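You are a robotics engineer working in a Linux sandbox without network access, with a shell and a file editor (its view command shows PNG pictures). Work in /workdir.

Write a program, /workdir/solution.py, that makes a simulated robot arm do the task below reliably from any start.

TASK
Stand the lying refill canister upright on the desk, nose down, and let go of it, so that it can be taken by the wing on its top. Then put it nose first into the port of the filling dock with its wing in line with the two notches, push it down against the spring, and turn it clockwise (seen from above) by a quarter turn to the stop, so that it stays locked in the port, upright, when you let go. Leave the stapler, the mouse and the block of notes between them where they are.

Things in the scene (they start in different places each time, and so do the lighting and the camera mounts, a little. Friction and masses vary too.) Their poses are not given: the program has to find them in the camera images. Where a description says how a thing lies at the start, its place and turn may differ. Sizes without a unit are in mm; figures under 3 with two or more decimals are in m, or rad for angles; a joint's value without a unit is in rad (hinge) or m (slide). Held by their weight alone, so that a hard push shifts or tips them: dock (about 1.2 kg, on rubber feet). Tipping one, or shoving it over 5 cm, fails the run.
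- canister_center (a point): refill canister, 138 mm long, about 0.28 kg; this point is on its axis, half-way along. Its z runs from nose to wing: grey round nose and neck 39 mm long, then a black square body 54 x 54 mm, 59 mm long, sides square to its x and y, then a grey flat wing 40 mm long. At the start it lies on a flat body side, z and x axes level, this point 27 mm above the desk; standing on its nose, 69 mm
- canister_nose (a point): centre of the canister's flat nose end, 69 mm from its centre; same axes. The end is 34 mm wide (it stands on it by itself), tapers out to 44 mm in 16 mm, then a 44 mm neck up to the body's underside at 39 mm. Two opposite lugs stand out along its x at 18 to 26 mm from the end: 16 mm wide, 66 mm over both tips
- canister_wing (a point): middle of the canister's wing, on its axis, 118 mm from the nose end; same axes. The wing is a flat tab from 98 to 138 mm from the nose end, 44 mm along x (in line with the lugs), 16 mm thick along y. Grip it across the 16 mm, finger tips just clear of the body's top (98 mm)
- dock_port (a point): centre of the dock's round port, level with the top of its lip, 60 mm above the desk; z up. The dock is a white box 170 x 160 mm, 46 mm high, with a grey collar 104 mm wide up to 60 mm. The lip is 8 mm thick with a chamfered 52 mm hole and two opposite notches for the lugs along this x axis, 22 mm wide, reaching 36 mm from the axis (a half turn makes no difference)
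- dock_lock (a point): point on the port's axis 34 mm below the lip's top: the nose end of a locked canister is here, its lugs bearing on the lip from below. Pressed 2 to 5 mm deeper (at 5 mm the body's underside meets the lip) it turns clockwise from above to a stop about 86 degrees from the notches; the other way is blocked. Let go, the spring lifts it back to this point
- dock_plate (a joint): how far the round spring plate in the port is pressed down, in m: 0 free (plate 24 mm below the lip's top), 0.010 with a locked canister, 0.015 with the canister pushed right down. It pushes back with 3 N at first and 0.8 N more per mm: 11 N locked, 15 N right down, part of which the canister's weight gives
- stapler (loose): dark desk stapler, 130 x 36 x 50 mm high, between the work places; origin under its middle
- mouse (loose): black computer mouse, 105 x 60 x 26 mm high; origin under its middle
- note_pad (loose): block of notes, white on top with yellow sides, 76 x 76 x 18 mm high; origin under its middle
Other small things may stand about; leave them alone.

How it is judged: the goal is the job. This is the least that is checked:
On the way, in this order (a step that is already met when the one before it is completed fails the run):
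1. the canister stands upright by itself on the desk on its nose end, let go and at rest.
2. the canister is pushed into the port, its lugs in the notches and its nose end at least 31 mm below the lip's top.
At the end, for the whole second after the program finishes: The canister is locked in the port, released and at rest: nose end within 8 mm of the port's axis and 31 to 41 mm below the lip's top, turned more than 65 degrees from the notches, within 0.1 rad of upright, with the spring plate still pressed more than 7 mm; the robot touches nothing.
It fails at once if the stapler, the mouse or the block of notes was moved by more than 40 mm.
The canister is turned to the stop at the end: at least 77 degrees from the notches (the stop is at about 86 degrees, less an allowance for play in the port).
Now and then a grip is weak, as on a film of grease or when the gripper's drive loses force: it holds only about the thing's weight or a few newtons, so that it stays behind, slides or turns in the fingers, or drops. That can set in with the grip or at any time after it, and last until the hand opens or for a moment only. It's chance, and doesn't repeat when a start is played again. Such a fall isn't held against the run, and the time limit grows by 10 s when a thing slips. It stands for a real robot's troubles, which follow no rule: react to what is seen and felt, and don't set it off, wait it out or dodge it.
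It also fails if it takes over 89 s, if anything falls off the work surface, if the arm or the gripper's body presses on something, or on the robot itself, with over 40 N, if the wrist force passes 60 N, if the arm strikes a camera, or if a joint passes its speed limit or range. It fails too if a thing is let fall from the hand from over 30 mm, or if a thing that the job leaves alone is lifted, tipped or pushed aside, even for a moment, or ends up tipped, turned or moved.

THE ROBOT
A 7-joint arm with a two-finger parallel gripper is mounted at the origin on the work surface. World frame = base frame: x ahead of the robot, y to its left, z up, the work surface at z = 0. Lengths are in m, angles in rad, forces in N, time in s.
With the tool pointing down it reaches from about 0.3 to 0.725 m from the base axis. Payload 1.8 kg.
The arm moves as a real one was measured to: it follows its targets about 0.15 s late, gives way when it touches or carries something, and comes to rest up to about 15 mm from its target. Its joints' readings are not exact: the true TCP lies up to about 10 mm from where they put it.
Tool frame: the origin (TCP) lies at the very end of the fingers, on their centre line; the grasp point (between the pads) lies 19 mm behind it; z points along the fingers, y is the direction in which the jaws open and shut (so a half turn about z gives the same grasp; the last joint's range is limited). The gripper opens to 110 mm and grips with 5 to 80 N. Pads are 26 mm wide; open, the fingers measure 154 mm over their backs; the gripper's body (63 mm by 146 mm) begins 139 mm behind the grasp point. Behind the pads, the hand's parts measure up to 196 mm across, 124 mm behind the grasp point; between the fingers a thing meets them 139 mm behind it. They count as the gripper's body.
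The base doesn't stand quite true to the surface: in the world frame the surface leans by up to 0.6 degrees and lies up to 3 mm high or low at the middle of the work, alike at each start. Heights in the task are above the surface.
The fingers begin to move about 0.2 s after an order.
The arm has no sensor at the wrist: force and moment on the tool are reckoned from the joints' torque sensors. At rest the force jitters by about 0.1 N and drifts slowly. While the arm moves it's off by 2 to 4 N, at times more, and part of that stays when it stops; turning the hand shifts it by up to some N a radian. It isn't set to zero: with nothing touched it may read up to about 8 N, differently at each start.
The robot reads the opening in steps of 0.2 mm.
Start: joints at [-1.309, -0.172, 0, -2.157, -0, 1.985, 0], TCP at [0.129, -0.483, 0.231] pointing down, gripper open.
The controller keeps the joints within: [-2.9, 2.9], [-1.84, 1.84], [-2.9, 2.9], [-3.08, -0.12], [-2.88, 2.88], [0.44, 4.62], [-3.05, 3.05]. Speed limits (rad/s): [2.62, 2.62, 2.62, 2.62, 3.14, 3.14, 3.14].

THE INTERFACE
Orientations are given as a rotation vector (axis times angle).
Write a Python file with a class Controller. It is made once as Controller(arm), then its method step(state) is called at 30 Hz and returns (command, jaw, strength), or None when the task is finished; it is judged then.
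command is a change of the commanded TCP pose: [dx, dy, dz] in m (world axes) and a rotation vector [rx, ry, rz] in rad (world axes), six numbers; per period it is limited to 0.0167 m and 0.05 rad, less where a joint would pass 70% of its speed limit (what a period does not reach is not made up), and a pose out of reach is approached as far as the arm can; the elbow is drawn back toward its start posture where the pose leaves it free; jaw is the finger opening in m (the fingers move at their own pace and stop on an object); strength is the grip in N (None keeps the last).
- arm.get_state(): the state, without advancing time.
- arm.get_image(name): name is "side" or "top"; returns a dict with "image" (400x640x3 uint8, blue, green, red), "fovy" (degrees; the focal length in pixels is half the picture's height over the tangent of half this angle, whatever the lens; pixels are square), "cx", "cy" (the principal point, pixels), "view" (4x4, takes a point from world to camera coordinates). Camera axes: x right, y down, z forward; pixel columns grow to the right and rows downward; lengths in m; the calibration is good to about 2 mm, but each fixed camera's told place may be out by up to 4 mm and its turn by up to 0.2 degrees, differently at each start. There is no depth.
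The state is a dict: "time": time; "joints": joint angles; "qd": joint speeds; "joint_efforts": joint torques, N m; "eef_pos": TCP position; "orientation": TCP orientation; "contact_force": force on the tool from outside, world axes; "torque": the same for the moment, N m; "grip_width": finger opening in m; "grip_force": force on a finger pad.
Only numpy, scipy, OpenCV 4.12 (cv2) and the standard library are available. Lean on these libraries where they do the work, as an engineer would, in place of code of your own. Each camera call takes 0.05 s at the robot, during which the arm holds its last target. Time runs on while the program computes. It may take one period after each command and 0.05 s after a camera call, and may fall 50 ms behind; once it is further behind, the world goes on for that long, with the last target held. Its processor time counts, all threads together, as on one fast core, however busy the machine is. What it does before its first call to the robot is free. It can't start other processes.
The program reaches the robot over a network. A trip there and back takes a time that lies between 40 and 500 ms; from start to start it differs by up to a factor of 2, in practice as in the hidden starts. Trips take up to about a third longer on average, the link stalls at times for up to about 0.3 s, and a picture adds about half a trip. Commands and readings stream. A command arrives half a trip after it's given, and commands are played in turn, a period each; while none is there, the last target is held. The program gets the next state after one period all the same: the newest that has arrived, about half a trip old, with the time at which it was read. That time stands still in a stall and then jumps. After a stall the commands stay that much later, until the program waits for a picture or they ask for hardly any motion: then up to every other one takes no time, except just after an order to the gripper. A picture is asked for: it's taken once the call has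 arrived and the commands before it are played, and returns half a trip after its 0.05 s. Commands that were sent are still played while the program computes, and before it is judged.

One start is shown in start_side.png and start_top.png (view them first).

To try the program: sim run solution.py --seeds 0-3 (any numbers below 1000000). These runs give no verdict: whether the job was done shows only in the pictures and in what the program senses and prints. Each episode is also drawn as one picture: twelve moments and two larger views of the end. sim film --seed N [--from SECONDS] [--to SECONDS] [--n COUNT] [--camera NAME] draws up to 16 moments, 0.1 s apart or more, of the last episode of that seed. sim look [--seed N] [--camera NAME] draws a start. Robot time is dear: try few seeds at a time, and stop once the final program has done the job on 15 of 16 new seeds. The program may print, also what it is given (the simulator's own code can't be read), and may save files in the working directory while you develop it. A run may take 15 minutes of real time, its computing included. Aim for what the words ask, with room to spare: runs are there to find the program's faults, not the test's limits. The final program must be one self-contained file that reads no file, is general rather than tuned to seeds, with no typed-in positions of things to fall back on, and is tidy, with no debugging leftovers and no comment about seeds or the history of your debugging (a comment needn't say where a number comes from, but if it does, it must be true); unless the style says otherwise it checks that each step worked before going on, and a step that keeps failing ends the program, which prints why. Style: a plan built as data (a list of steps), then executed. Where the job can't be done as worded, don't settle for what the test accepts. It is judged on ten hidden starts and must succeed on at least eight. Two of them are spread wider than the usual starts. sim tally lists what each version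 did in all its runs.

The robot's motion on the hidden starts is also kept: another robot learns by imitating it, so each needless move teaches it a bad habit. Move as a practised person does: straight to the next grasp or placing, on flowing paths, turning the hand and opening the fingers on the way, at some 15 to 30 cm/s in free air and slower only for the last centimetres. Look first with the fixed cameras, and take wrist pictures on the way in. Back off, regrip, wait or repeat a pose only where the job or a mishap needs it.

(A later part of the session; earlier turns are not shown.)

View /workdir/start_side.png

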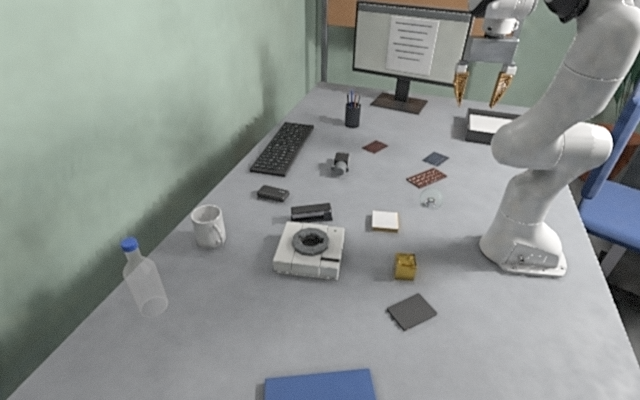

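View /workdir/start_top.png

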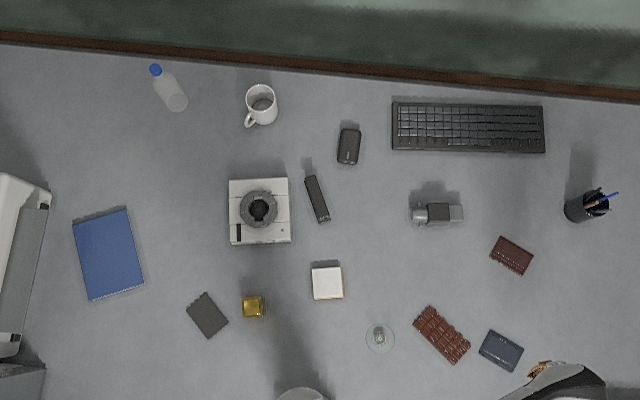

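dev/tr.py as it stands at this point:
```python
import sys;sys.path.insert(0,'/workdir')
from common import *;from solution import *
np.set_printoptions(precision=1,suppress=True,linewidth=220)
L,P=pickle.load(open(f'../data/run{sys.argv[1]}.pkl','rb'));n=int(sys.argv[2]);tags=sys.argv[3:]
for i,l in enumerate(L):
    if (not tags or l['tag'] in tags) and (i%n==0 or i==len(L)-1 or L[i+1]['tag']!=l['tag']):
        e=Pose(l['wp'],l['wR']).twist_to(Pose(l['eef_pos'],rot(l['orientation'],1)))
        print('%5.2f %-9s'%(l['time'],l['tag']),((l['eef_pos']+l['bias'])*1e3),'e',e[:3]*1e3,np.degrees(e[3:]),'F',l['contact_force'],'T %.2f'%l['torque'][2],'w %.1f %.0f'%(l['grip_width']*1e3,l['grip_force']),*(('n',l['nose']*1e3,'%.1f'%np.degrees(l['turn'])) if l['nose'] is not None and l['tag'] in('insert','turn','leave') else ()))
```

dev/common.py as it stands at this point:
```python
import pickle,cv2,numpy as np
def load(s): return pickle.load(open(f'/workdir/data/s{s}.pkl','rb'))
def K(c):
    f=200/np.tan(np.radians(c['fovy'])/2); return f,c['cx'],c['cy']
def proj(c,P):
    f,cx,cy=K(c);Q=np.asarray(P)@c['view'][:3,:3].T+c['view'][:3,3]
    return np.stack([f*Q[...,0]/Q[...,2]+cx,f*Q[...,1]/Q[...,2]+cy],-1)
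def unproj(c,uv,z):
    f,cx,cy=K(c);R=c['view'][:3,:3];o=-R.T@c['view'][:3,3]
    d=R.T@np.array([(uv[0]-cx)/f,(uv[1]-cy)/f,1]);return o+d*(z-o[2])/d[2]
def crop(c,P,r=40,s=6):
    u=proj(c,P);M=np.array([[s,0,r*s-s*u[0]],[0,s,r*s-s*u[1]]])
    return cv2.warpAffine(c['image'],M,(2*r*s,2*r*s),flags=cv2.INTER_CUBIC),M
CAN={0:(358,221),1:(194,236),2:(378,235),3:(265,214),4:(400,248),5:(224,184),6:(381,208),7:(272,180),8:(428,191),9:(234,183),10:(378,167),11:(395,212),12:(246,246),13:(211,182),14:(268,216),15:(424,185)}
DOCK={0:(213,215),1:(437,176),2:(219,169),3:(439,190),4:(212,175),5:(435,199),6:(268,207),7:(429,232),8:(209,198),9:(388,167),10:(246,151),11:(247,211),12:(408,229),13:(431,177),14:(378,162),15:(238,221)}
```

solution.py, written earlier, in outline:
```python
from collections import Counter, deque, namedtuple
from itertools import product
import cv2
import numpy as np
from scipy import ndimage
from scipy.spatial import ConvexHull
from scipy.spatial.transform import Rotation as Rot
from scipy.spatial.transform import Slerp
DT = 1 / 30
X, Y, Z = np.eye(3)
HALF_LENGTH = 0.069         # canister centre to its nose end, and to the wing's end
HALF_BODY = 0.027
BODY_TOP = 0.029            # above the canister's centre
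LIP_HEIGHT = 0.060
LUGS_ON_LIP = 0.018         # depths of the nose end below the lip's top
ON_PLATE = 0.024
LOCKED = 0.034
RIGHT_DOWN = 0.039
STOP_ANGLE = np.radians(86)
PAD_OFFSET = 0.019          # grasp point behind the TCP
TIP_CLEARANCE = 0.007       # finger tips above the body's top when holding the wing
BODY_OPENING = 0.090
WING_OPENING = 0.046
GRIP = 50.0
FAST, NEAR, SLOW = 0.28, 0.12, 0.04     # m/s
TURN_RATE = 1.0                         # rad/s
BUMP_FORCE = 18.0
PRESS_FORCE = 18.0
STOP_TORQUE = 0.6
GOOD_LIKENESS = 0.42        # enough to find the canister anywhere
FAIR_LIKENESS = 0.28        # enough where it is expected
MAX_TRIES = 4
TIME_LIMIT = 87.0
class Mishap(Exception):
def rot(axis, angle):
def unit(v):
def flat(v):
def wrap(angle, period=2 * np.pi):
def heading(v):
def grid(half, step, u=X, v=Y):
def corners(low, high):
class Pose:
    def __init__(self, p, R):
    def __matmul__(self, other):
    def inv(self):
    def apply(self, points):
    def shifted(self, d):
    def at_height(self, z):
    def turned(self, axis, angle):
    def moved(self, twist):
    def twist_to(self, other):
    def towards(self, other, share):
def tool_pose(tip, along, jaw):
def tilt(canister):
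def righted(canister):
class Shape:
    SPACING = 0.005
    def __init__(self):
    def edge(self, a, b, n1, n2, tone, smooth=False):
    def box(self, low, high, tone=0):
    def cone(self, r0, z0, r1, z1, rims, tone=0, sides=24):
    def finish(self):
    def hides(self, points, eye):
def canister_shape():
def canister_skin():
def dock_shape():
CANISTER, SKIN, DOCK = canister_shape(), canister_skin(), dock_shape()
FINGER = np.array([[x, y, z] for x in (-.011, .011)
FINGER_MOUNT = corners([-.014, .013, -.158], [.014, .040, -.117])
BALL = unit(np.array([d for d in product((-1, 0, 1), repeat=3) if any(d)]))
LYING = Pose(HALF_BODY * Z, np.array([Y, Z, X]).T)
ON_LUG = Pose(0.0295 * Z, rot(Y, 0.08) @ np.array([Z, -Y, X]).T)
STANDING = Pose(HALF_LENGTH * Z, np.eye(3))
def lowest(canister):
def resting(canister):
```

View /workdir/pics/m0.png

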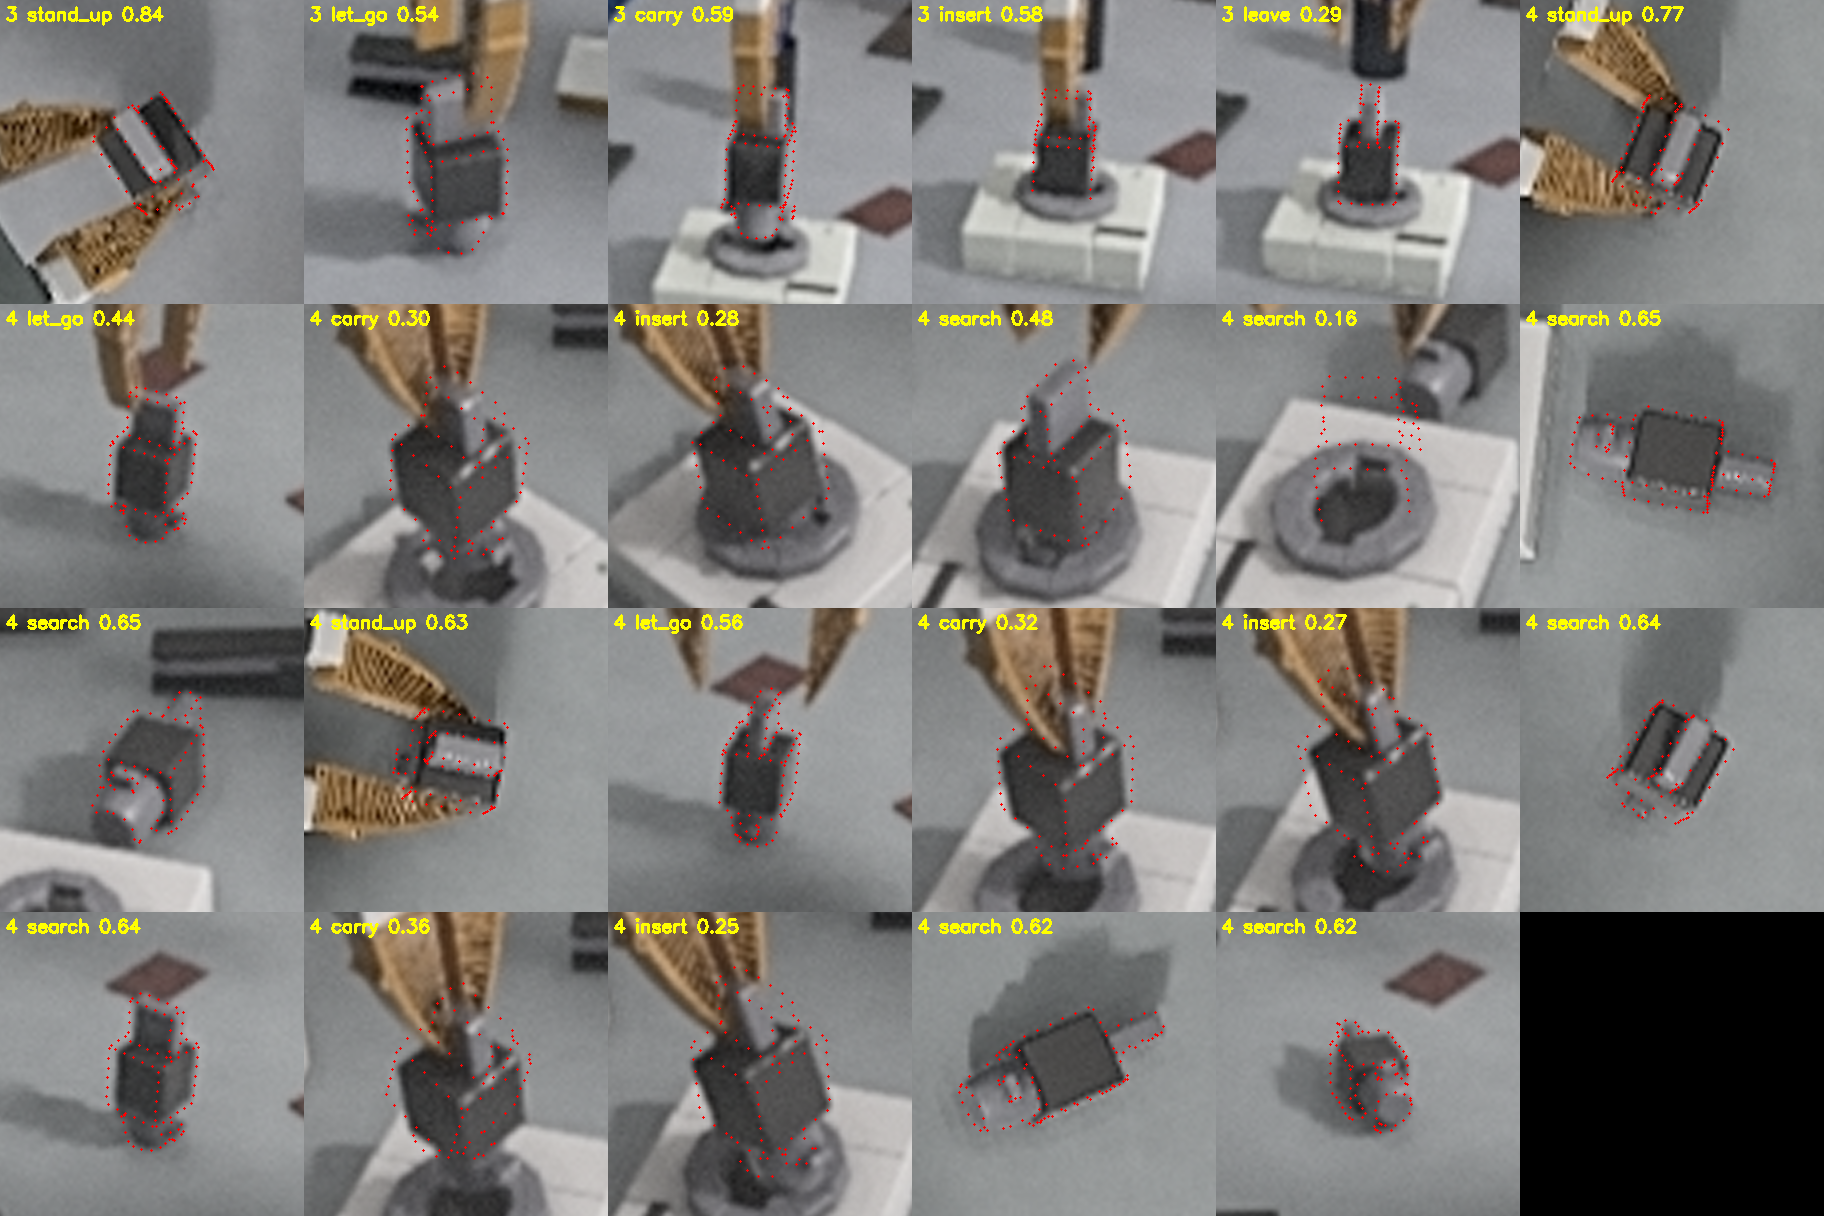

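```bash
cd /workdir/dev; python3 tr.py 4 2 insert turn free_hand take_wing | awk '$1>13.3 && $1<27'; python3 - <<'E'
import sys;sys.path.insert(0,'/workdir')
from common import *;from solution import *
ims=[]
for s in (3,4):
  L,P=pickle.load(open(f'../data/run{s}.pkl','rb'))
  D=Pose(*P[1]['dock']);sh=P[1]['anchors'][0][1]
  for p in P[:8]:
    if p['tag'] in('survey','carry','insert','leave','search'):
        v=View(p['side'],sh);sc=[(v.match(DOCK,d)[0],d) for d in (refine([v],DOCK,t,reaches=(3,2,1.2,.8)) for t in yawed(D,range(-40,10,5)))];b,d=max(sc,key=lambda a:a[0])
        print(s,p['tag'],round(b,2),(D.twist_to(d)[:3]*1e3).round(1),np.degrees(D.twist_to(d)[5]).round(1))
        if p['tag']!='survey': ims.append(crop(p['side'],D.p-sh+[0,0,.06],50,5)[0])
cv2.imwrite('../pics/m0.png',np.vstack([np.hstack(ims[:3]),np.hstack(ims[3:6])]))
E
```

View /workdir/pics/m0.png

```text
13.34 take_wing [ 432.9 -204.9  136.8] e [-1.6  1.8 27.6] [0.4 0.8 0.2] F [-2.1 -0.4  0.8] T -0.01 w 46.1 0
13.42 take_wing [ 433.  -205.4  127. ] e [-1.5  1.3 20.1] [0.4 1.  0.1] F [-3.   0.1 -1.3] T -0.04 w 46.1 0
13.48 take_wing [ 433.2 -205.9  118.9] e [-1.4  0.8 13.3] [0.3 1.1 0.1] F [-2.1 -1.3 -1.7] T 0.06 w 46.1 0
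13.54 take_wing [ 433.4 -206.3  113.3] e [-1.1  0.4  8.2] [0.3 1.2 0.1] F [-2.9 -1.7 -3. ] T 0.07 w 46.1 0
13.62 take_wing [ 433.9 -206.8  108.5] e [-0.6 -0.1  3.5] [0.3 1.2 0.1] F [-2.  -0.7 -1.1] T 0.02 w 46.1 0
13.68 take_wing [ 434.3 -207.2  106.6] e [-0.2 -0.5  1.6] [0.2 1.2 0.1] F [-2.2  0.8 -1. ] T -0.08 w 46.1 0
13.75 take_wing [ 434.9 -207.7  106. ] e [ 0.4 -1.   1. ] [0.2 1.  0.1] F [-2.2  0.2 -1.1] T -0.02 w 46.1 0
13.81 take_wing [ 435.9 -208.1  106.2] e [ 1.3 -1.4  1.2] [0.1 0.9 0. ] F [-1.4 -0.4 -1.1] T 0.00 w 46.1 0
13.88 take_wing [ 437.3 -208.9  106.7] e [ 2.8 -2.2  1.7] [0.1 0.6 0. ] F [-2.4  0.2 -1.6] T -0.04 w 46.1 0
13.95 take_wing [ 438.3 -209.3  107.1] e [ 3.8 -2.6  2.1] [ 0.   0.4 -0. ] F [-1.7 -0.2 -1.3] T -0.01 w 46.1 0
14.02 take_wing [ 438.9 -209.6  107.6] e [ 4.4 -2.9  2.6] [-0.   0.3 -0. ] F [-1.2 -0.5 -0.6] T 0.00 w 46.1 0
14.08 take_wing [ 439.1 -209.5  107.7] e [ 4.6 -2.8  2.7] [-0.   0.2 -0. ] F [-1.3 -0.9 -0.3] T 0.03 w 44.4 0
14.15 take_wing [ 438.8 -209.2  107.5] e [ 4.3 -2.5  2.5] [-0.   0.1 -0. ] F [-1.5 -1.  -0.6] T 0.03 w 26.1 0
14.22 take_wing [ 438.6 -208.8  107.4] e [ 4.1 -2.1  2.4] [ 0.  -0.  -0.1] F [-1.  -0.3 -1.1] T -0.01 w 13.9 50
14.25 take_wing [ 438.4 -208.6  107.4] e [ 3.9 -1.9  2.4] [ 0.  -0.1 -0.1] F [-1.  -0.5 -1.2] T 0.00 w 13.9 50
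17.75 insert    [601.4 322.7 184.7] e [ 1.   1.5 -0.4] [-0.1 -0.2 -0.2] F [-1.5 -0.9 -5.3] T 0.03 w 13.4 50 n [ 9.9 -6.3 20.4] 0.2
18.10 insert    [603.  322.7 188.4] e [-0.3  1.9  5. ] [-1.4 -2.6 -0.2] F [-2.4 -1.2 -4.1] T 0.04 w 13.4 50 n [ 9.6 -7.  20.1] 0.2
18.16 insert    [603.1 322.6 188.4] e [-5.   2.5  7.3] [-3.  -6.1 -0.2] F [-2.1 -1.1 -4.5] T 0.06 w 13.4 50 n [ 9.7 -7.1 20.1] 0.2
18.23 insert    [603.  322.  188.3] e [-9.7  2.5  9.4] [-4.6 -9.5 -0.2] F [-1.7 -0.1 -4.1] T 0.05 w 13.4 50 n [ 9.5 -7.8 20. ] 0.2
18.30 insert    [601.7 319.6 187.7] e [-13.8   0.5  10.6] [ -5.6 -11.   -0.3] F [-3.9 -0.7 -5.5] T 0.09 w 13.4 50 n [  7.1 -10.3  19.4] 0.2
18.37 insert    [600.2 315.4 187.1] e [-15.6  -3.6  10.9] [-5.5 -9.6 -0.4] F [-2.9 -0.4 -4.5] T 0.06 w 13.4 50 n [  2.5 -14.   18.7] 0.3
18.43 insert    [601.6 311.2 186.4] e [-14.2  -7.8  11. ] [-5.  -7.8 -0.5] F [-4.3 -0.7 -3.6] T 0.04 w 13.4 50 n [  0.4 -17.2  18.1] 0.4
18.50 insert    [606.6 306.8 184.7] e [ -9.2 -12.2   9.9] [-4.1 -5.3 -0.6] F [-4.1 -2.  -3.2] T 0.13 w 13.4 50 n [  0.7 -19.8  16.7] 0.5
18.57 insert    [613.2 304.5 181.1] e [ -2.7 -14.6   6.9] [-3.2 -3.5 -0.7] F [-2.9 -2.9 -3.7] T 0.14 w 13.4 50 n [  4.  -20.3  13.4] 0.7
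18.62 insert    [619.4 304.9 176.8] e [  3.5 -14.1   3.1] [-2.4 -2.8 -0.8] F [-0.8 -3.5 -4.6] T 0.15 w 13.4 50 n [  8.8 -18.5   9.3] 0.8
18.69 insert    [624.5 308.7 172.7] e [  8.6 -10.3  -0.6] [-1.7 -2.5 -0.8] F [-2.7 -2.5 -6.2] T 0.13 w 13.4 50 n [ 13.5 -13.4   5.3] 0.8
18.77 insert    [627.2 314.9 171.6] e [11.4 -4.2 -1.4] [-1.2 -2.7 -0.6] F [-2.8 -1.8 -3.9] T 0.16 w 13.4 50 n [16.4 -6.2  4.2] 0.6
18.83 insert    [627.2 319.3 173.6] e [11.4  0.2  1. ] [-1.  -2.8 -0.4] F [-2.2 -0.1 -4.1] T 0.03 w 13.4 50 n [16.6 -1.5  6.3] 0.4
18.90 insert    [625.7 322.4 176.5] e [9.8 3.4 4.1] [-0.8 -2.7 -0.2] F [-1.5 -2.  -2.7] T 0.19 w 13.4 50 n [14.9  2.   9.1] 0.2
18.96 insert    [622.2 323.1 177.7] e [6.3 4.1 5.6] [-0.8 -2.2 -0.1] F [-1.1 -0.7 -3.2] T 0.09 w 13.4 50 n [10.5  2.6 10.5] 0.1
19.03 insert    [616.2 321.9 177. ] e [0.3 2.8 5.4] [-1.  -1.3  0. ] F [-2.5 -2.7 -4.1] T 0.25 w 13.4 50 n [ 2.7  1.  10.1] -0.0
19.10 insert    [612.3 320.7 175.6] e [-3.6  1.7  5.6] [-1.1 -0.6  0.2] F [-2.4 -1.5 -5.9] T 0.15 w 13.4 50 n [-2.5 -0.4  8.9] -0.2
19.17 insert    [610.3 320.  174.7] e [-5.5  0.9  7.3] [-1.1 -0.2  0.2] F [-1.9 -0.4 -5.2] T 0.08 w 13.4 50 n [-5.2 -1.2  8. ] -0.2
19.23 insert    [609.7 319.  174.2] e [-6.1 -0.1 10.1] [-1.   0.1  0.2] F [-2.1 -0.2 -4.7] T 0.05 w 13.4 50 n [-6.3 -2.   7.7] -0.2
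19.30 insert    [609.9 317.7 173.3] e [-5.9 -1.3 12.5] [-0.8  0.3  0.2] F [-1.4 -0.5 -5.1] T 0.03 w 13.4 50 n [-6.5 -2.9  6.8] -0.2
19.37 insert    [610.6 316.8 171.8] e [-5.2 -2.2 14.3] [-0.6  0.5  0.1] F [-2.4 -1.6 -3.7] T 0.14 w 13.4 50 n [-6.1 -3.5  5.4] -0.1
19.43 insert    [611.1 316.3 170.3] e [-4.8 -2.8 16.2] [-0.5  0.6  0.1] F [-2.1 -1.5 -3.9] T 0.13 w 13.4 50 n [-5.9 -3.7  4. ] -0.1
19.50 insert    [611.4 316.2 168.3] e [-4.4 -2.9 17.5] [-0.3  0.7  0.2] F [-2.1 -0.9 -3.5] T 0.07 w 13.4 50 n [-5.8 -3.5  2. ] -0.1
19.57 insert    [612.1 317.1 166.7] e [-3.7 -2.  19.3] [-0.1  0.7  0.2] F [-2.3  0.2 -3.9] T -0.02 w 13.4 50 n [-5.1 -2.3  0.5] -0.2
19.62 insert    [612.9 318.2 165.2] e [-2.9 -0.8 21.1] [0.  0.7 0.2] F [-2.5  0.4 -3.9] T -0.03 w 13.4 50 n [-4.2 -0.8 -1. ] -0.2
19.70 insert    [614.2 319.5 162.7] e [-1.6  0.4 21.9] [0.2 0.6 0.2] F [-2.3 -1.1 -3.3] T 0.10 w 13.4 50 n [-2.8  0.8 -3.6] -0.2
19.77 insert    [615.5 320.5 159.8] e [-0.4  1.4 22.4] [0.4 0.5 0.2] F [-3.2 -0.3 -3.4] T 0.06 w 13.4 50 n [-1.3  2.  -6.4] -0.2
19.83 insert    [616.7 321.3 156.4] e [ 0.9  2.2 22.3] [0.5 0.4 0.2] F [-3.2 -1.  -2.9] T 0.11 w 13.4 50 n [ 0.   3.  -9.8] -0.2
19.90 insert    [616.8 321.7 153.7] e [ 1.   2.6 22.9] [0.5 0.5 0.2] F [-4.  -0.6 -1.6] T 0.10 w 13.4 50 n [ -0.    3.5 -12.5] -0.2
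19.97 insert    [616.4 320.6 150.8] e [ 0.6  1.6 23.4] [0.4 0.6 0.1] F [-3.6 -0.7 -2.6] T 0.08 w 13.4 50 n [ -0.6   2.3 -15.4] -0.1
20.03 insert    [616.7 320.  147.2] e [ 0.9  0.9 23.1] [0.3 0.6 0.1] F [-2.2 -2.4 -4.6] T 0.21 w 13.4 50 n [ -0.3   1.5 -19. ] -0.1
20.09 insert    [617.  319.8 144.6] e [ 1.1  0.8 23.9] [0.3 0.6 0.1] F [-2.9 -3.3  0.3] T 0.31 w 13.4 50 n [  0.1   1.4 -21.6] -0.1
20.16 insert    [616.9 319.8 143. ] e [ 1.1  0.8 25.6] [0.3 0.6 0.1] F [-3.1 -2.6  2.7] T 0.26 w 13.4 50 n [  0.    1.4 -23.2] -0.1
20.23 insert    [617.1 319.9 141.6] e [ 1.2  0.8 27.4] [0.3 0.5 0.1] F [-3.3 -2.9  4.5] T 0.31 w 13.4 50 n [  0.3   1.4 -24.7] -0.1
20.30 insert    [617.2 319.9 139.8] e [ 1.3  0.8 28.8] [0.3 0.5 0.1] F [-2.8 -4.2  5.6] T 0.41 w 13.4 50 n [  0.4   1.3 -26.4] -0.1
20.37 insert    [617.3 319.9 137.7] e [ 1.5  0.8 29.4] [0.3 0.4 0.1] F [-2.6 -3.8  6.4] T 0.38 w 13.4 50 n [  0.6   1.3 -28.6] -0.1
20.43 insert    [617.6 319.9 135.6] e [ 1.7  0.8 29.9] [0.2 0.4 0.1] F [-1.4 -3.4  6.7] T 0.33 w 13.4 50 n [  1.    1.2 -30.7] -0.1
20.50 insert    [617.6 319.8 132.5] e [ 1.8  0.7 28.9] [0.2 0.3 0.2] F [-2.5 -3.1  9.8] T 0.34 w 13.6 50 n [  1.1   1.1 -33.8] -0.2
20.57 insert    [617.6 319.8 130.5] e [ 1.7  0.8 28.2] [0.2 0.3 0.2] F [-2.8 -5.  16.5] T 0.53 w 13.6 50 n [  1.1   1.  -35.8] -0.2
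20.63 insert    [617.4 319.8 130.6] e [ 1.6  0.7 28.8] [0.2 0.3 0.2] F [-3.1 -4.5 13. ] T 0.49 w 13.6 50 n [  1.    1.  -35.8] -0.2
20.70 insert    [617.3 319.7 130.4] e [ 1.5  0.7 29.2] [0.2 0.2 0.2] F [-3.  -4.4 14.8] T 0.47 w 13.6 50 n [  1.   1. -36.] -0.2
20.94 turn      [617.  319.6 130.3] e [ 1.3  0.8 28.9] [0.2 0.  0.9] F [-3.6 -4.8 16.7] T 0.49 w 13.6 50 n [  1.1   1.  -36.1] -0.2
21.00 turn      [617.  319.6 130.3] e [ 1.5  1.3 28.8] [ 0.2 -0.   2.5] F [-3.9 -4.5 16.9] T 0.46 w 13.6 50 n [  1.1   1.  -36.2] -0.2
21.07 turn      [617.  319.7 130.3] e [ 1.9  2.  28.6] [ 0.2 -0.1  5. ] F [-4.1 -4.5 16.8] T 0.46 w 13.6 50 n [  1.2   1.  -36.2] -0.1
21.13 turn      [617.  319.6 130.3] e [ 2.6  2.9 28.4] [ 0.2 -0.1  8.4] F [-4.7 -4.3 17.3] T 0.48 w 13.6 50 n [  1.2   1.  -36.2] -0.1
21.21 turn      [617.  319.6 130.2] e [ 3.4  3.9 28.1] [ 0.4 -0.1 12. ] F [-4.5 -4.6 17.5] T 0.54 w 13.6 50 n [  1.3   1.2 -36.2] 0.1
21.27 turn      [617.  319.4 130.2] e [ 4.3  4.7 27.9] [ 0.6 -0.1 15.2] F [-5.2 -4.5 17.7] T 0.63 w 13.6 50 n [  1.2   1.6 -36.2] 0.7
21.34 turn      [616.8 319.  130.1] e [ 5.1  5.3 27.6] [ 0.7 -0.  17.3] F [-5.5 -4.7 17.3] T 0.84 w 13.6 50 n [  1.2   2.  -36.2] 2.4
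21.41 turn      [616.5 318.3 130. ] e [ 5.7  5.4 27.3] [ 0.7  0.  18.7] F [-4.4 -4.1 17.1] T 1.02 w 13.6 51 n [  1.1   2.  -36.2] 4.8
21.48 turn      [615.4 316.9 130.1] e [ 5.7  4.8 27.2] [ 0.6  0.2 19.7] F [-3.4 -5.  16.9] T 1.13 w 13.6 51 n [  0.3   1.3 -36.1] 7.6
21.54 turn      [613.9 315.2 130.2] e [ 5.3  3.8 27.1] [ 0.5  0.4 20.3] F [-7.7 -5.1 16.8] T 1.25 w 13.6 51 n [ -0.9   0.3 -36. ] 10.9
21.61 turn      [612.6 313.5 130.3] e [ 5.1  2.7 27. ] [ 0.4  0.5 20.7] F [-5.5 -5.  16.2] T 1.29 w 13.6 51 n [ -1.7  -0.8 -36. ] 14.3
21.68 turn      [612.5 312.1 130.3] e [ 6.1  1.9 26.8] [ 0.3  0.4 21. ] F [-4.4 -4.8 17.7] T 1.39 w 13.7 51 n [ -0.8  -1.4 -36. ] 17.8
21.74 turn      [612.4 311.1 130.2] e [ 7.3  1.5 26.6] [ 0.2  0.3 21.4] F [-4.7 -5.5 16.5] T 1.71 w 13.9 52 n [  0.3  -1.6 -36.1] 21.2
21.80 turn      [612.3 310.7 130.3] e [ 8.4  1.4 26.5] [ 0.1  0.1 22.2] F [-4.1 -4.9 16. ] T 1.71 w 14.0 53 n [  1.2  -1.4 -36.1] 24.2
21.88 turn      [611.7 311.7 130.3] e [ 9.2  2.8 26.3] [ 0.2  0.  21.9] F [-5.1 -4.8 16.1] T 1.61 w 13.9 52 n [  2.    0.8 -36.1] 28.4
21.94 turn      [611.2 313.2 130.4] e [ 9.9  4.5 26.3] [ 0.3 -0.1 21.8] F [-4.1 -5.  14.4] T 1.60 w 13.9 52 n [  2.7   3.2 -36. ] 32.2
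22.00 turn      [610.6 314.2 130.4] e [10.6  5.6 26.3] [ 0.3 -0.1 22.3] F [-3.  -2.6 13.9] T 1.35 w 13.9 52 n [  3.2   4.9 -36. ] 35.6
22.07 turn      [609.6 315.2 130.5] e [10.9  6.6 26.3] [ 0.3 -0.2 22. ] F [-4.1 -3.7 14.4] T 1.53 w 13.9 52 n [  3.7   6.6 -35.9] 39.7
22.14 turn      [608.7 315.9 130.5] e [11.4  7.3 26.3] [ 0.3 -0.2 22.1] F [-5.1 -4.  14.4] T 1.65 w 13.9 52 n [  4.    7.9 -35.8] 43.5
22.20 turn      [607.9 316.5 130.6] e [11.8  7.8 26.3] [ 0.3 -0.2 22.6] F [-4.3 -1.8 14.8] T 1.45 w 13.9 52 n [  4.3   8.9 -35.8] 46.8
22.27 turn      [606.9 317.  130.6] e [12.1  8.2 26.3] [ 0.3 -0.2 22.6] F [-2.8 -1.1 13.7] T 1.31 w 13.9 52 n [  4.6   9.9 -35.7] 50.6
22.34 turn      [605.7 317.6 130.7] e [12.1  8.5 26.3] [ 0.3 -0.2 22. ] F [-4.2 -1.2 14.1] T 1.40 w 13.9 52 n [  4.8  10.8 -35.7] 54.9
22.41 turn      [604.6 318.2 130.8] e [12.1  8.8 26.3] [ 0.3 -0.2 21.2] F [-4.6 -0.9 14.3] T 1.43 w 13.9 52 n [  5.1  11.5 -35.6] 58.8
22.47 turn      [603.6 318.7 130.9] e [11.9  9.  26.4] [ 0.3 -0.2 20.3] F [-5.1 -1.4 13.2] T 1.50 w 13.9 52 n [  5.3  12.1 -35.5] 62.2
22.54 turn      [602.3 319.5 131. ] e [11.2  9.5 26.6] [ 0.2 -0.1 18. ] F [-4.5 -0.5 12.5] T 1.43 w 13.9 52 n [  5.5  12.8 -35.4] 66.5
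22.60 turn      [601.2 320.2 131.1] e [10.7 10.  26.7] [ 0.3 -0.1 16.4] F [-4.6 -1.3 13.2] T 1.43 w 13.7 52 n [  5.5  13.5 -35.2] 69.7
22.68 turn      [599.9 321.1 131.3] e [ 9.8 10.7 26.9] [ 0.3 -0.1 14. ] F [-4.1 -0.6 12.2] T 1.35 w 13.7 52 n [  5.5  14.4 -35.1] 73.4
22.74 turn      [598.9 321.7 131.3] e [ 9.1 11.2 27. ] [ 0.5 -0.1 12.2] F [-4.5 -0.5 11.7] T 1.36 w 13.7 52 n [  5.4  15.1 -35. ] 76.3
22.81 free_hand [598.2 322.2 131.3] e [ 8.3 11.7 22.5] [ 0.6 -0.   8.2] F [-4.6  0.2 12.5] T 1.35 w 13.7 52
22.87 free_hand [597.6 322.5 131.3] e [ 7.8 12.  11.5] [0.7 0.  2.4] F [-4.3 -1.6 11.6] T 1.36 w 13.7 52
22.94 free_hand [597.1 322.9 131.4] e [ 7.3 12.4  0.6] [ 0.8  0.1 -3.4] F [-3.7 -0.9 11.7] T 1.31 w 13.7 52
23.01 free_hand [596.6 323.2 131.7] e [ 6.8 12.7 -3.6] [ 0.9  0.2 -5.8] F [-3.7  1.7  7.2] T 1.17 w 13.7 52
23.07 free_hand [596.7 323.3 132.3] e [ 6.9 12.7 -3. ] [ 0.9  0.1 -5.7] F [-3.4  1.8  2. ] T 0.92 w 13.6 51
23.14 free_hand [597.4 323.4 134.1] e [ 7.6 12.9 -1.2] [ 0.9 -0.2 -4.5] F [-6.8  1.8 -1.2] T 0.98 w 13.6 50
23.20 free_hand [597.4 322.8 137.2] e [ 7.6 12.3  1.9] [ 0.8 -0.4 -2.9] F [-4.2  1.9 -9.6] T 0.61 w 13.4 50
23.27 free_hand [596.1 319.8 137.4] e [6.3 9.3 2.1] [ 0.5 -0.2 -1.8] F [ -4.4   1.9 -10. ] T 0.46 w 13.4 50
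23.34 free_hand [595.9 318.  137. ] e [6.1 7.4 1.7] [ 0.5 -0.1 -1.3] F [-5.7  1.1 -6.7] T 0.57 w 15.3 11
23.41 free_hand [597.3 317.5 138.6] e [ 0.  0. -0.] [-0.  0. -0.] F [-5.6 -0.2 -1.5] T 0.48 w 33.1 0
23.48 free_hand [599.  317.9 141.8] e [1.8 0.3 2.6] [ 0.1 -0.2  0.1] F [-4.3  0.1 -0.8] T 0.37 w 42.9 0
23.53 free_hand [599.7 318.3 144. ] e [2.5 0.8 2.5] [ 0.1 -0.3  0.1] F [-3.9  0.2 -1.3] T 0.33 w 45.0 0
23.60 free_hand [599.7 318.7 145.2] e [ 2.4  1.1 -1.3] [ 0.2 -0.3  0.2] F [-3.8  0.2 -1.8] T 0.34 w 45.8 0
23.68 free_hand [599.1 318.6 145. ] e [ 1.8  1.1 -9.7] [ 0.1 -0.2  0.3] F [-5.1 -0.3 -2.2] T 0.45 w 45.9 0
23.73 free_hand [597.9 318.3 144.6] e [  0.6   0.7 -20.3] [-0.1 -0.1  0.5] F [-4.6 -0.5 -0.9] T 0.42 w 46.1 0
23.81 free_hand [595.4 317.3 144.2] e [ -1.9  -0.2 -30.6] [-0.4  0.3  0.8] F [-4.3 -0.7 -2.3] T 0.38 w 46.1 0
23.87 free_hand [593.2 316.6 145.7] e [ -4.   -0.9 -36.6] [-0.6  0.6  1. ] F [-4.6  1.  -2.9] T 0.35 w 46.1 0
23.94 free_hand [592.3 316.4 152.2] e [ -5.   -1.2 -34.4] [-0.7  0.9  1.1] F [-5.8  0.9 -3.5] T 0.47 w 46.1 0
24.01 free_hand [592.7 316.4 162.3] e [ -4.6  -1.1 -26.2] [-0.6  0.9  1.2] F [-4.7  1.1 -2.5] T 0.41 w 46.1 0
24.07 free_hand [593.1 316.4 174.3] e [ -4.2  -1.2 -14.6] [-0.6  0.8  1.2] F [-5.   0.2 -1.4] T 0.44 w 46.1 0
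24.11 free_hand [593.1 316.3 180.1] e [-4.1 -1.2 -8.7] [-0.5  0.7  1.1] F [-4.7 -0.2 -1.1] T 0.43 w 46.1 0
24.14 take_wing [595.2 318.8 184.7] e [-4.3 -1.4 -3.6] [-0.5  0.7  1.1] F [-4.6 -0.1  0.1] T 0.41 w 46.1 0
24.46 take_wing [593.4 317.1 193.1] e [-6.2 -3.2  5.2] [-0.5  0.8  0.9] F [-4.3  1.3 -1.6] T 0.35 w 46.1 0
24.53 take_wing [593.2 317.1 192.5] e [-6.4 -3.4  5.9] [-0.1  0.8  0.8] F [-4.3  1.  -1.8] T 0.33 w 46.1 0
24.60 take_wing [593.2 317.  192.3] e [-6.5 -3.8  8.7] [0.8 0.6 0.6] F [-4.3  1.2 -1.4] T 0.33 w 46.1 0
24.67 take_wing [593.1 316.8 191.6] e [-6.8 -4.7 12.9] [2.1 0.4 0.2] F [-3.9  1.5 -0.7] T 0.30 w 46.1 0
24.73 take_wing [592.9 316.4 190.2] e [-7.3 -5.9 18.1] [ 3.9  0.1 -0.2] F [-4.3  0.9 -0.6] T 0.35 w 46.1 0
24.80 take_wing [592.  316.  186.8] e [-8.5 -7.2 22.3] [ 5.6 -0.2 -0.7] F [-3.5  0.4 -1.3] T 0.30 w 46.1 0
24.87 take_wing [590.6 316.4 182.2] e [-10.2  -7.8  25.3] [ 7.  -0.5 -1. ] F [-4.9 -0.1 -0.6] T 0.37 w 46.1 0
24.93 take_wing [589.6 317.6 177. ] e [-11.3  -7.4  27.1] [ 7.9 -0.7 -1.2] F [-4.8  0.2 -1.3] T 0.36 w 46.1 0
25.00 take_wing [588.4 319.2 169. ] e [-12.8  -6.3  25.3] [ 7.6 -0.7 -1.1] F [-6.6 -0.5  1.2] T 0.49 w 46.1 0
25.06 take_wing [587.8 320.7 162.3] e [-13.5  -5.1  23.6] [ 6.7 -0.5 -1. ] F [-3.9  0.2 -0.1] T 0.24 w 46.1 0
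25.13 take_wing [587.9 323.3 153.5] e [-13.4  -2.7  18.3] [ 4.9 -0.1 -0.6] F [-2.8  2.3 -1.5] T 0.13 w 46.1 0
25.20 take_wing [588.7 325.8 145.5] e [-12.6  -0.2  12.7] [ 3.3  0.2 -0.3] F [-5.   1.2 -1.5] T 0.30 w 46.1 0
25.27 take_wing [590.2 327.8 138. ] e [-11.1   1.7   6.4] [2.  0.5 0. ] F [-6.3  2.4 -0.6] T 0.33 w 46.1 0
25.32 take_wing [592.2 328.6 132.4] e [-9.1  2.6  1.3] [1.2 0.6 0.1] F [-6.5 -0.6  0.4] T 0.33 w 46.1 2
25.40 take_wing [597.6 329.2 129.7] e [-3.7  3.2 -1.4] [0.7 0.2 0.2] F [-4.4  1.2  2.5] T 0.26 w 46.1 2
25.47 take_wing [601.9 328.8 130.2] e [ 0.6  2.8 -0.8] [ 0.5 -0.1  0.2] F [-5.2  0.1  0.2] T 0.28 w 46.1 1
25.53 take_wing [603.8 327.5 130.4] e [ 2.5  1.5 -0.6] [ 0.4 -0.3  0.1] F [-4.5 -0.3 -0.9] T 0.23 w 46.1 1
25.59 take_wing [604.4 326.5 130.5] e [ 3.1  0.4 -0.5] [ 0.4 -0.3  0.1] F [-4.8  1.  -0.1] T 0.21 w 46.1 1
25.67 free_hand [604.1 325.7 130.5] e [-0.2 -0.3  0.1] [-0.1  0.   0. ] F [-3.9  1.4 -0.1] T 0.15 w 46.1 1
25.73 free_hand [603.6 325.  130.7] e [-0.7 -0.9  0.2] [-0.2  0.1  0. ] F [-3.3  1.3  0.1] T 0.11 w 46.1 1
25.79 free_hand [603.  324.4 131. ] e [-1.4 -1.6  0.5] [-0.3  0.2 -0. ] F [-3.4  1.2  0.5] T 0.14 w 46.1 1
25.86 free_hand [602.2 323.8 131.2] e [-2.1 -2.1  0.7] [-0.4  0.4 -0. ] F [-2.8  1.1  1.5] T 0.10 w 46.1 1
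25.93 free_hand [601.9 323.5 131.4] e [-2.4 -2.4  0.9] [-0.5  0.4 -0. ] F [-3.5  1.8  1.3] T 0.10 w 47.6 1
26.00 free_hand [601.1 323.3 131.2] e [-3.2 -2.6  0.7] [-0.5  0.5 -0. ] F [-4.   2.1  0.5] T 0.11 w 65.8 0
26.07 free_hand [600.8 323.3 131.1] e [ 0.  0. -0.] [-0.  0.  0.] F [-3.3  2.3 -0.7] T 0.10 w 83.7 0
26.13 free_hand [600.9 323.2 131.1] e [ 0.  -0.1 -0.6] [-0. -0. -0.] F [-3.3  2.3 -0.5] T 0.09 w 88.5 0
26.20 free_hand [600.9 323.2 131.1] e [ 0.1 -0.1 -2.8] [-0. -0. -0.] F [-3.1  2.2 -0.4] T 0.11 w 89.7 0
26.27 free_hand [600.9 323.2 131.1] e [ 0.1 -0.1 -7.8] [-0. -0. -0.] F [-3.   2.2 -0.5] T 0.10 w 89.8 0
26.33 free_hand [600.9 323.2 131.1] e [  0.1  -0.1 -16.1] [-0. -0. -0.] F [-3.3  2.2 -0.9] T 0.11 w 90.0 0
26.40 free_hand [600.8 323.1 131.7] e [  0.   -0.1 -26.4] [-0.  0. -0.] F [-4.1  2.  -1.8] T 0.14 w 90.0 0
26.47 free_hand [601.2 323.3 133.6] e [  0.4   0.1 -35.6] [-0.  0.  0.] F [-5.1  1.5 -2.6] T 0.21 w 90.0 0
26.52 free_hand [602.2 323.8 137.3] e [  1.3   0.5 -41.3] [-0. -0. -0.] F [-5.1  0.  -2.9] T 0.25 w 90.0 0
26.60 free_hand [603.7 324.6 145.3] e [  2.8   1.3 -39.4] [ 0.  -0.1  0. ] F [-4.9  0.9 -2.4] T 0.24 w 90.0 0
26.66 free_hand [604.6 325.1 154.2] e [  3.8   1.8 -33.6] [ 0.  -0.1 -0. ] F [-6.   1.2 -3.3] T 0.31 w 90.0 0
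26.73 free_hand [605.2 325.3 168. ] e [  4.3   2.1 -20.9] [ 0.1 -0.2 -0. ] F [-4.8  1.6 -1.5] T 0.22 w 90.0 0
26.80 free_hand [604.9 325.2 180. ] e [ 4.1  2.  -9.1] [ 0.1 -0.3 -0. ] F [-3.9  1.8 -0.3] T 0.16 w 90.0 0
3 survey 0.54 [-0.1 -0.   0. ] 0.2
3 carry 0.43 [-0.4  0.7  0. ] 0.2
3 insert 0.42 [-0.5  0.8  0. ] 0.2
3 leave 0.39 [1.2 0.8 0. ] -1.3
4 survey 0.65 [ 0.1 -0.  -0. ] 0.1
4 carry 0.47 [ 0.  -0.4 -0. ] 0.0
4 insert 0.51 [-0.1 -0.2 -0. ] 0.1
4 search -0.07 [ 0.2 -1.1  0. ] 7.6
4 search 0.05 [1.1 4.1 0. ] 11.7
4 search 0.07 [1.7 4.6 0. ] 12.5
```

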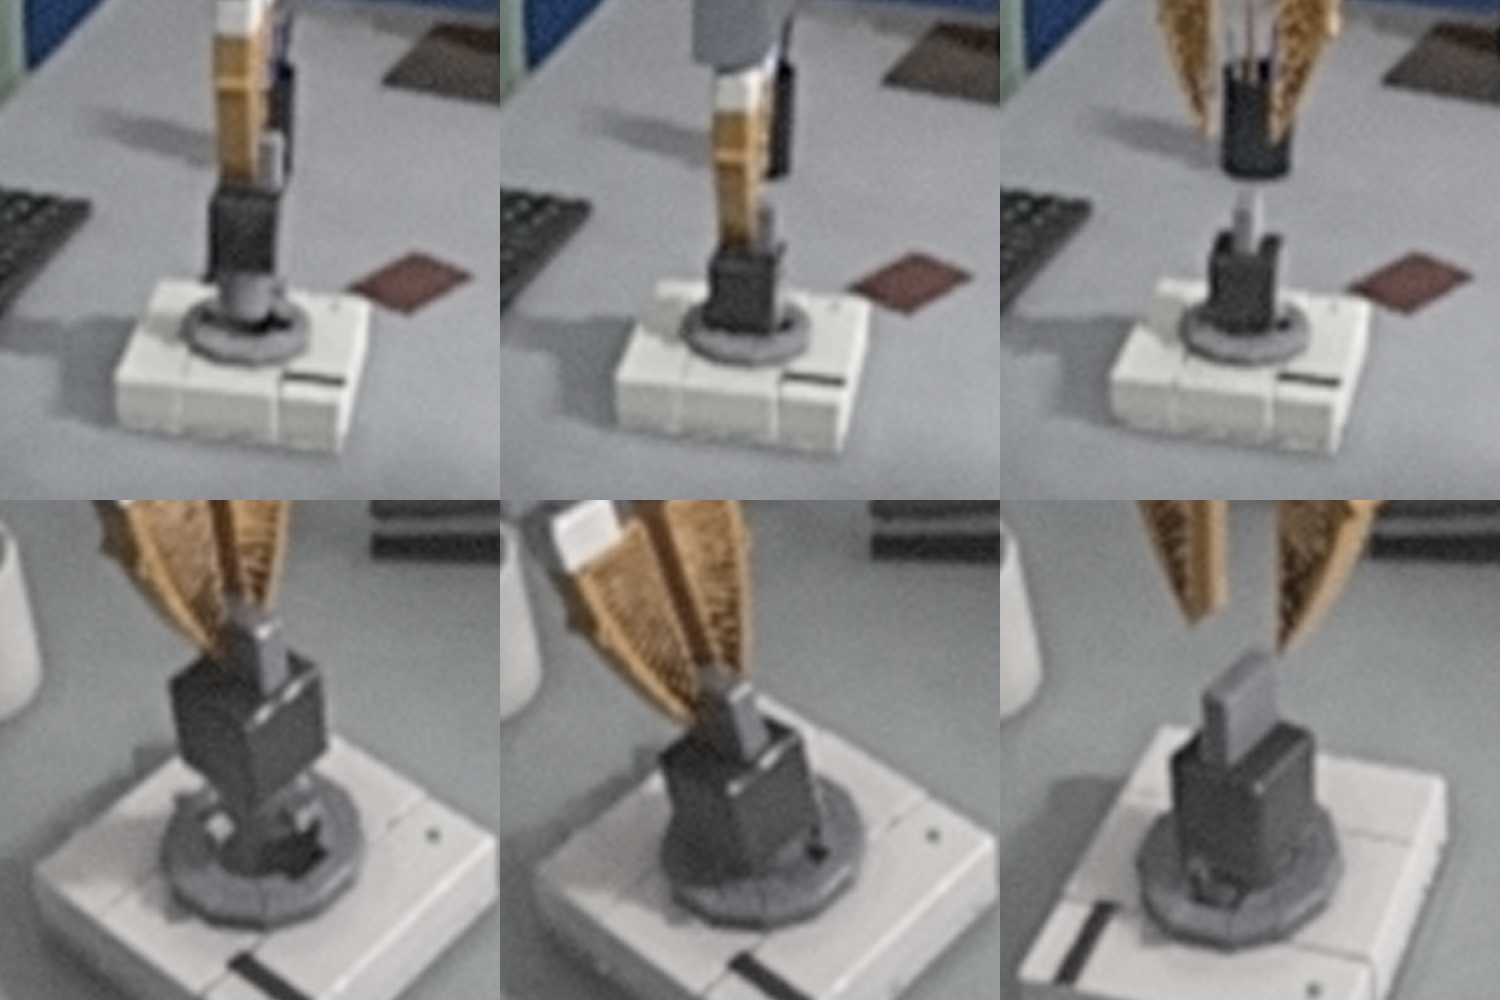

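```bash
cd /workdir/dev; cat > an6.py <<'E'
import sys;sys.path.insert(0,'/workdir')
from common import *;from solution import *
np.set_printoptions(precision=2,suppress=True,linewidth=200)
ims=[]
for s in sys.argv[1:]:
  L,P=pickle.load(open(f'../data/run{s}.pkl','rb'))
  for p in P:
    if p['tag']!='carry': continue
    st=p['st'];sh=p['anchors'][0][1];v=View(p['side'],sh);T=Pose(st['eef_pos']+p['bias'],rot(st['orientation'],1));C=T@Pose(*p['held'])
    v.cover(robot_parts(T,st['grip_width'],st['joints']),C.p);v.blockers=[(DOCK,Pose(*p['dock']))]
    r=[best_fit([v],[C.turned(T.R[:,1],a)],grid(.02,.002),np.array([.01,.01,1e-4,.001,.001,.001])) for a in np.radians(range(-16,17,4))]
    print(s,np.array([a[0] for a in r]),(r[4][1].p-C.p)*1e3)
    F=r[4][1];im,M=crop(p['side'],C.p-sh,45,6)
    _,px,nn,tone=v.edges(CANISTER,F);a,b,u=v.contrast(px[:,None],nn,tone);sup=((a-b)/(abs(a)+b+.02))[:,0]
    for q,k,uu in zip(px,sup,u[:,0]): cv2.circle(im,tuple(int(round(a)) for a in M@[*q,1]),2,(255,0,0) if uu<.5 else (0,255,0) if k>.3 else (0,255,255) if k>0 else (0,0,255),-1)
    ims.append(im)
ims+=[ims[0]*0]*(-len(ims)%3)
cv2.imwrite('../pics/m0.png',np.vstack([np.hstack(ims[i:i+3]) for i in range(0,len(ims),3)]))
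E
python3 an6.py 3 4
```

View /workdir/pics/m0.png

```text
3 [0.33 0.37 0.43 0.49 0.57 0.59 0.55 0.49 0.39] [-1.11  9.19 -0.  ]
4 [0.06 0.08 0.07 0.08 0.17 0.18 0.26 0.31 0.25] [-6.92 -1.57 -0.  ]
4 [0.09 0.1  0.07 0.13 0.26 0.31 0.35 0.32 0.25] [-0.71 -2.68  0.  ]
4 [0.07 0.11 0.11 0.11 0.16 0.27 0.3  0.28 0.27] [-0.51 -1.03 -0.  ]
```

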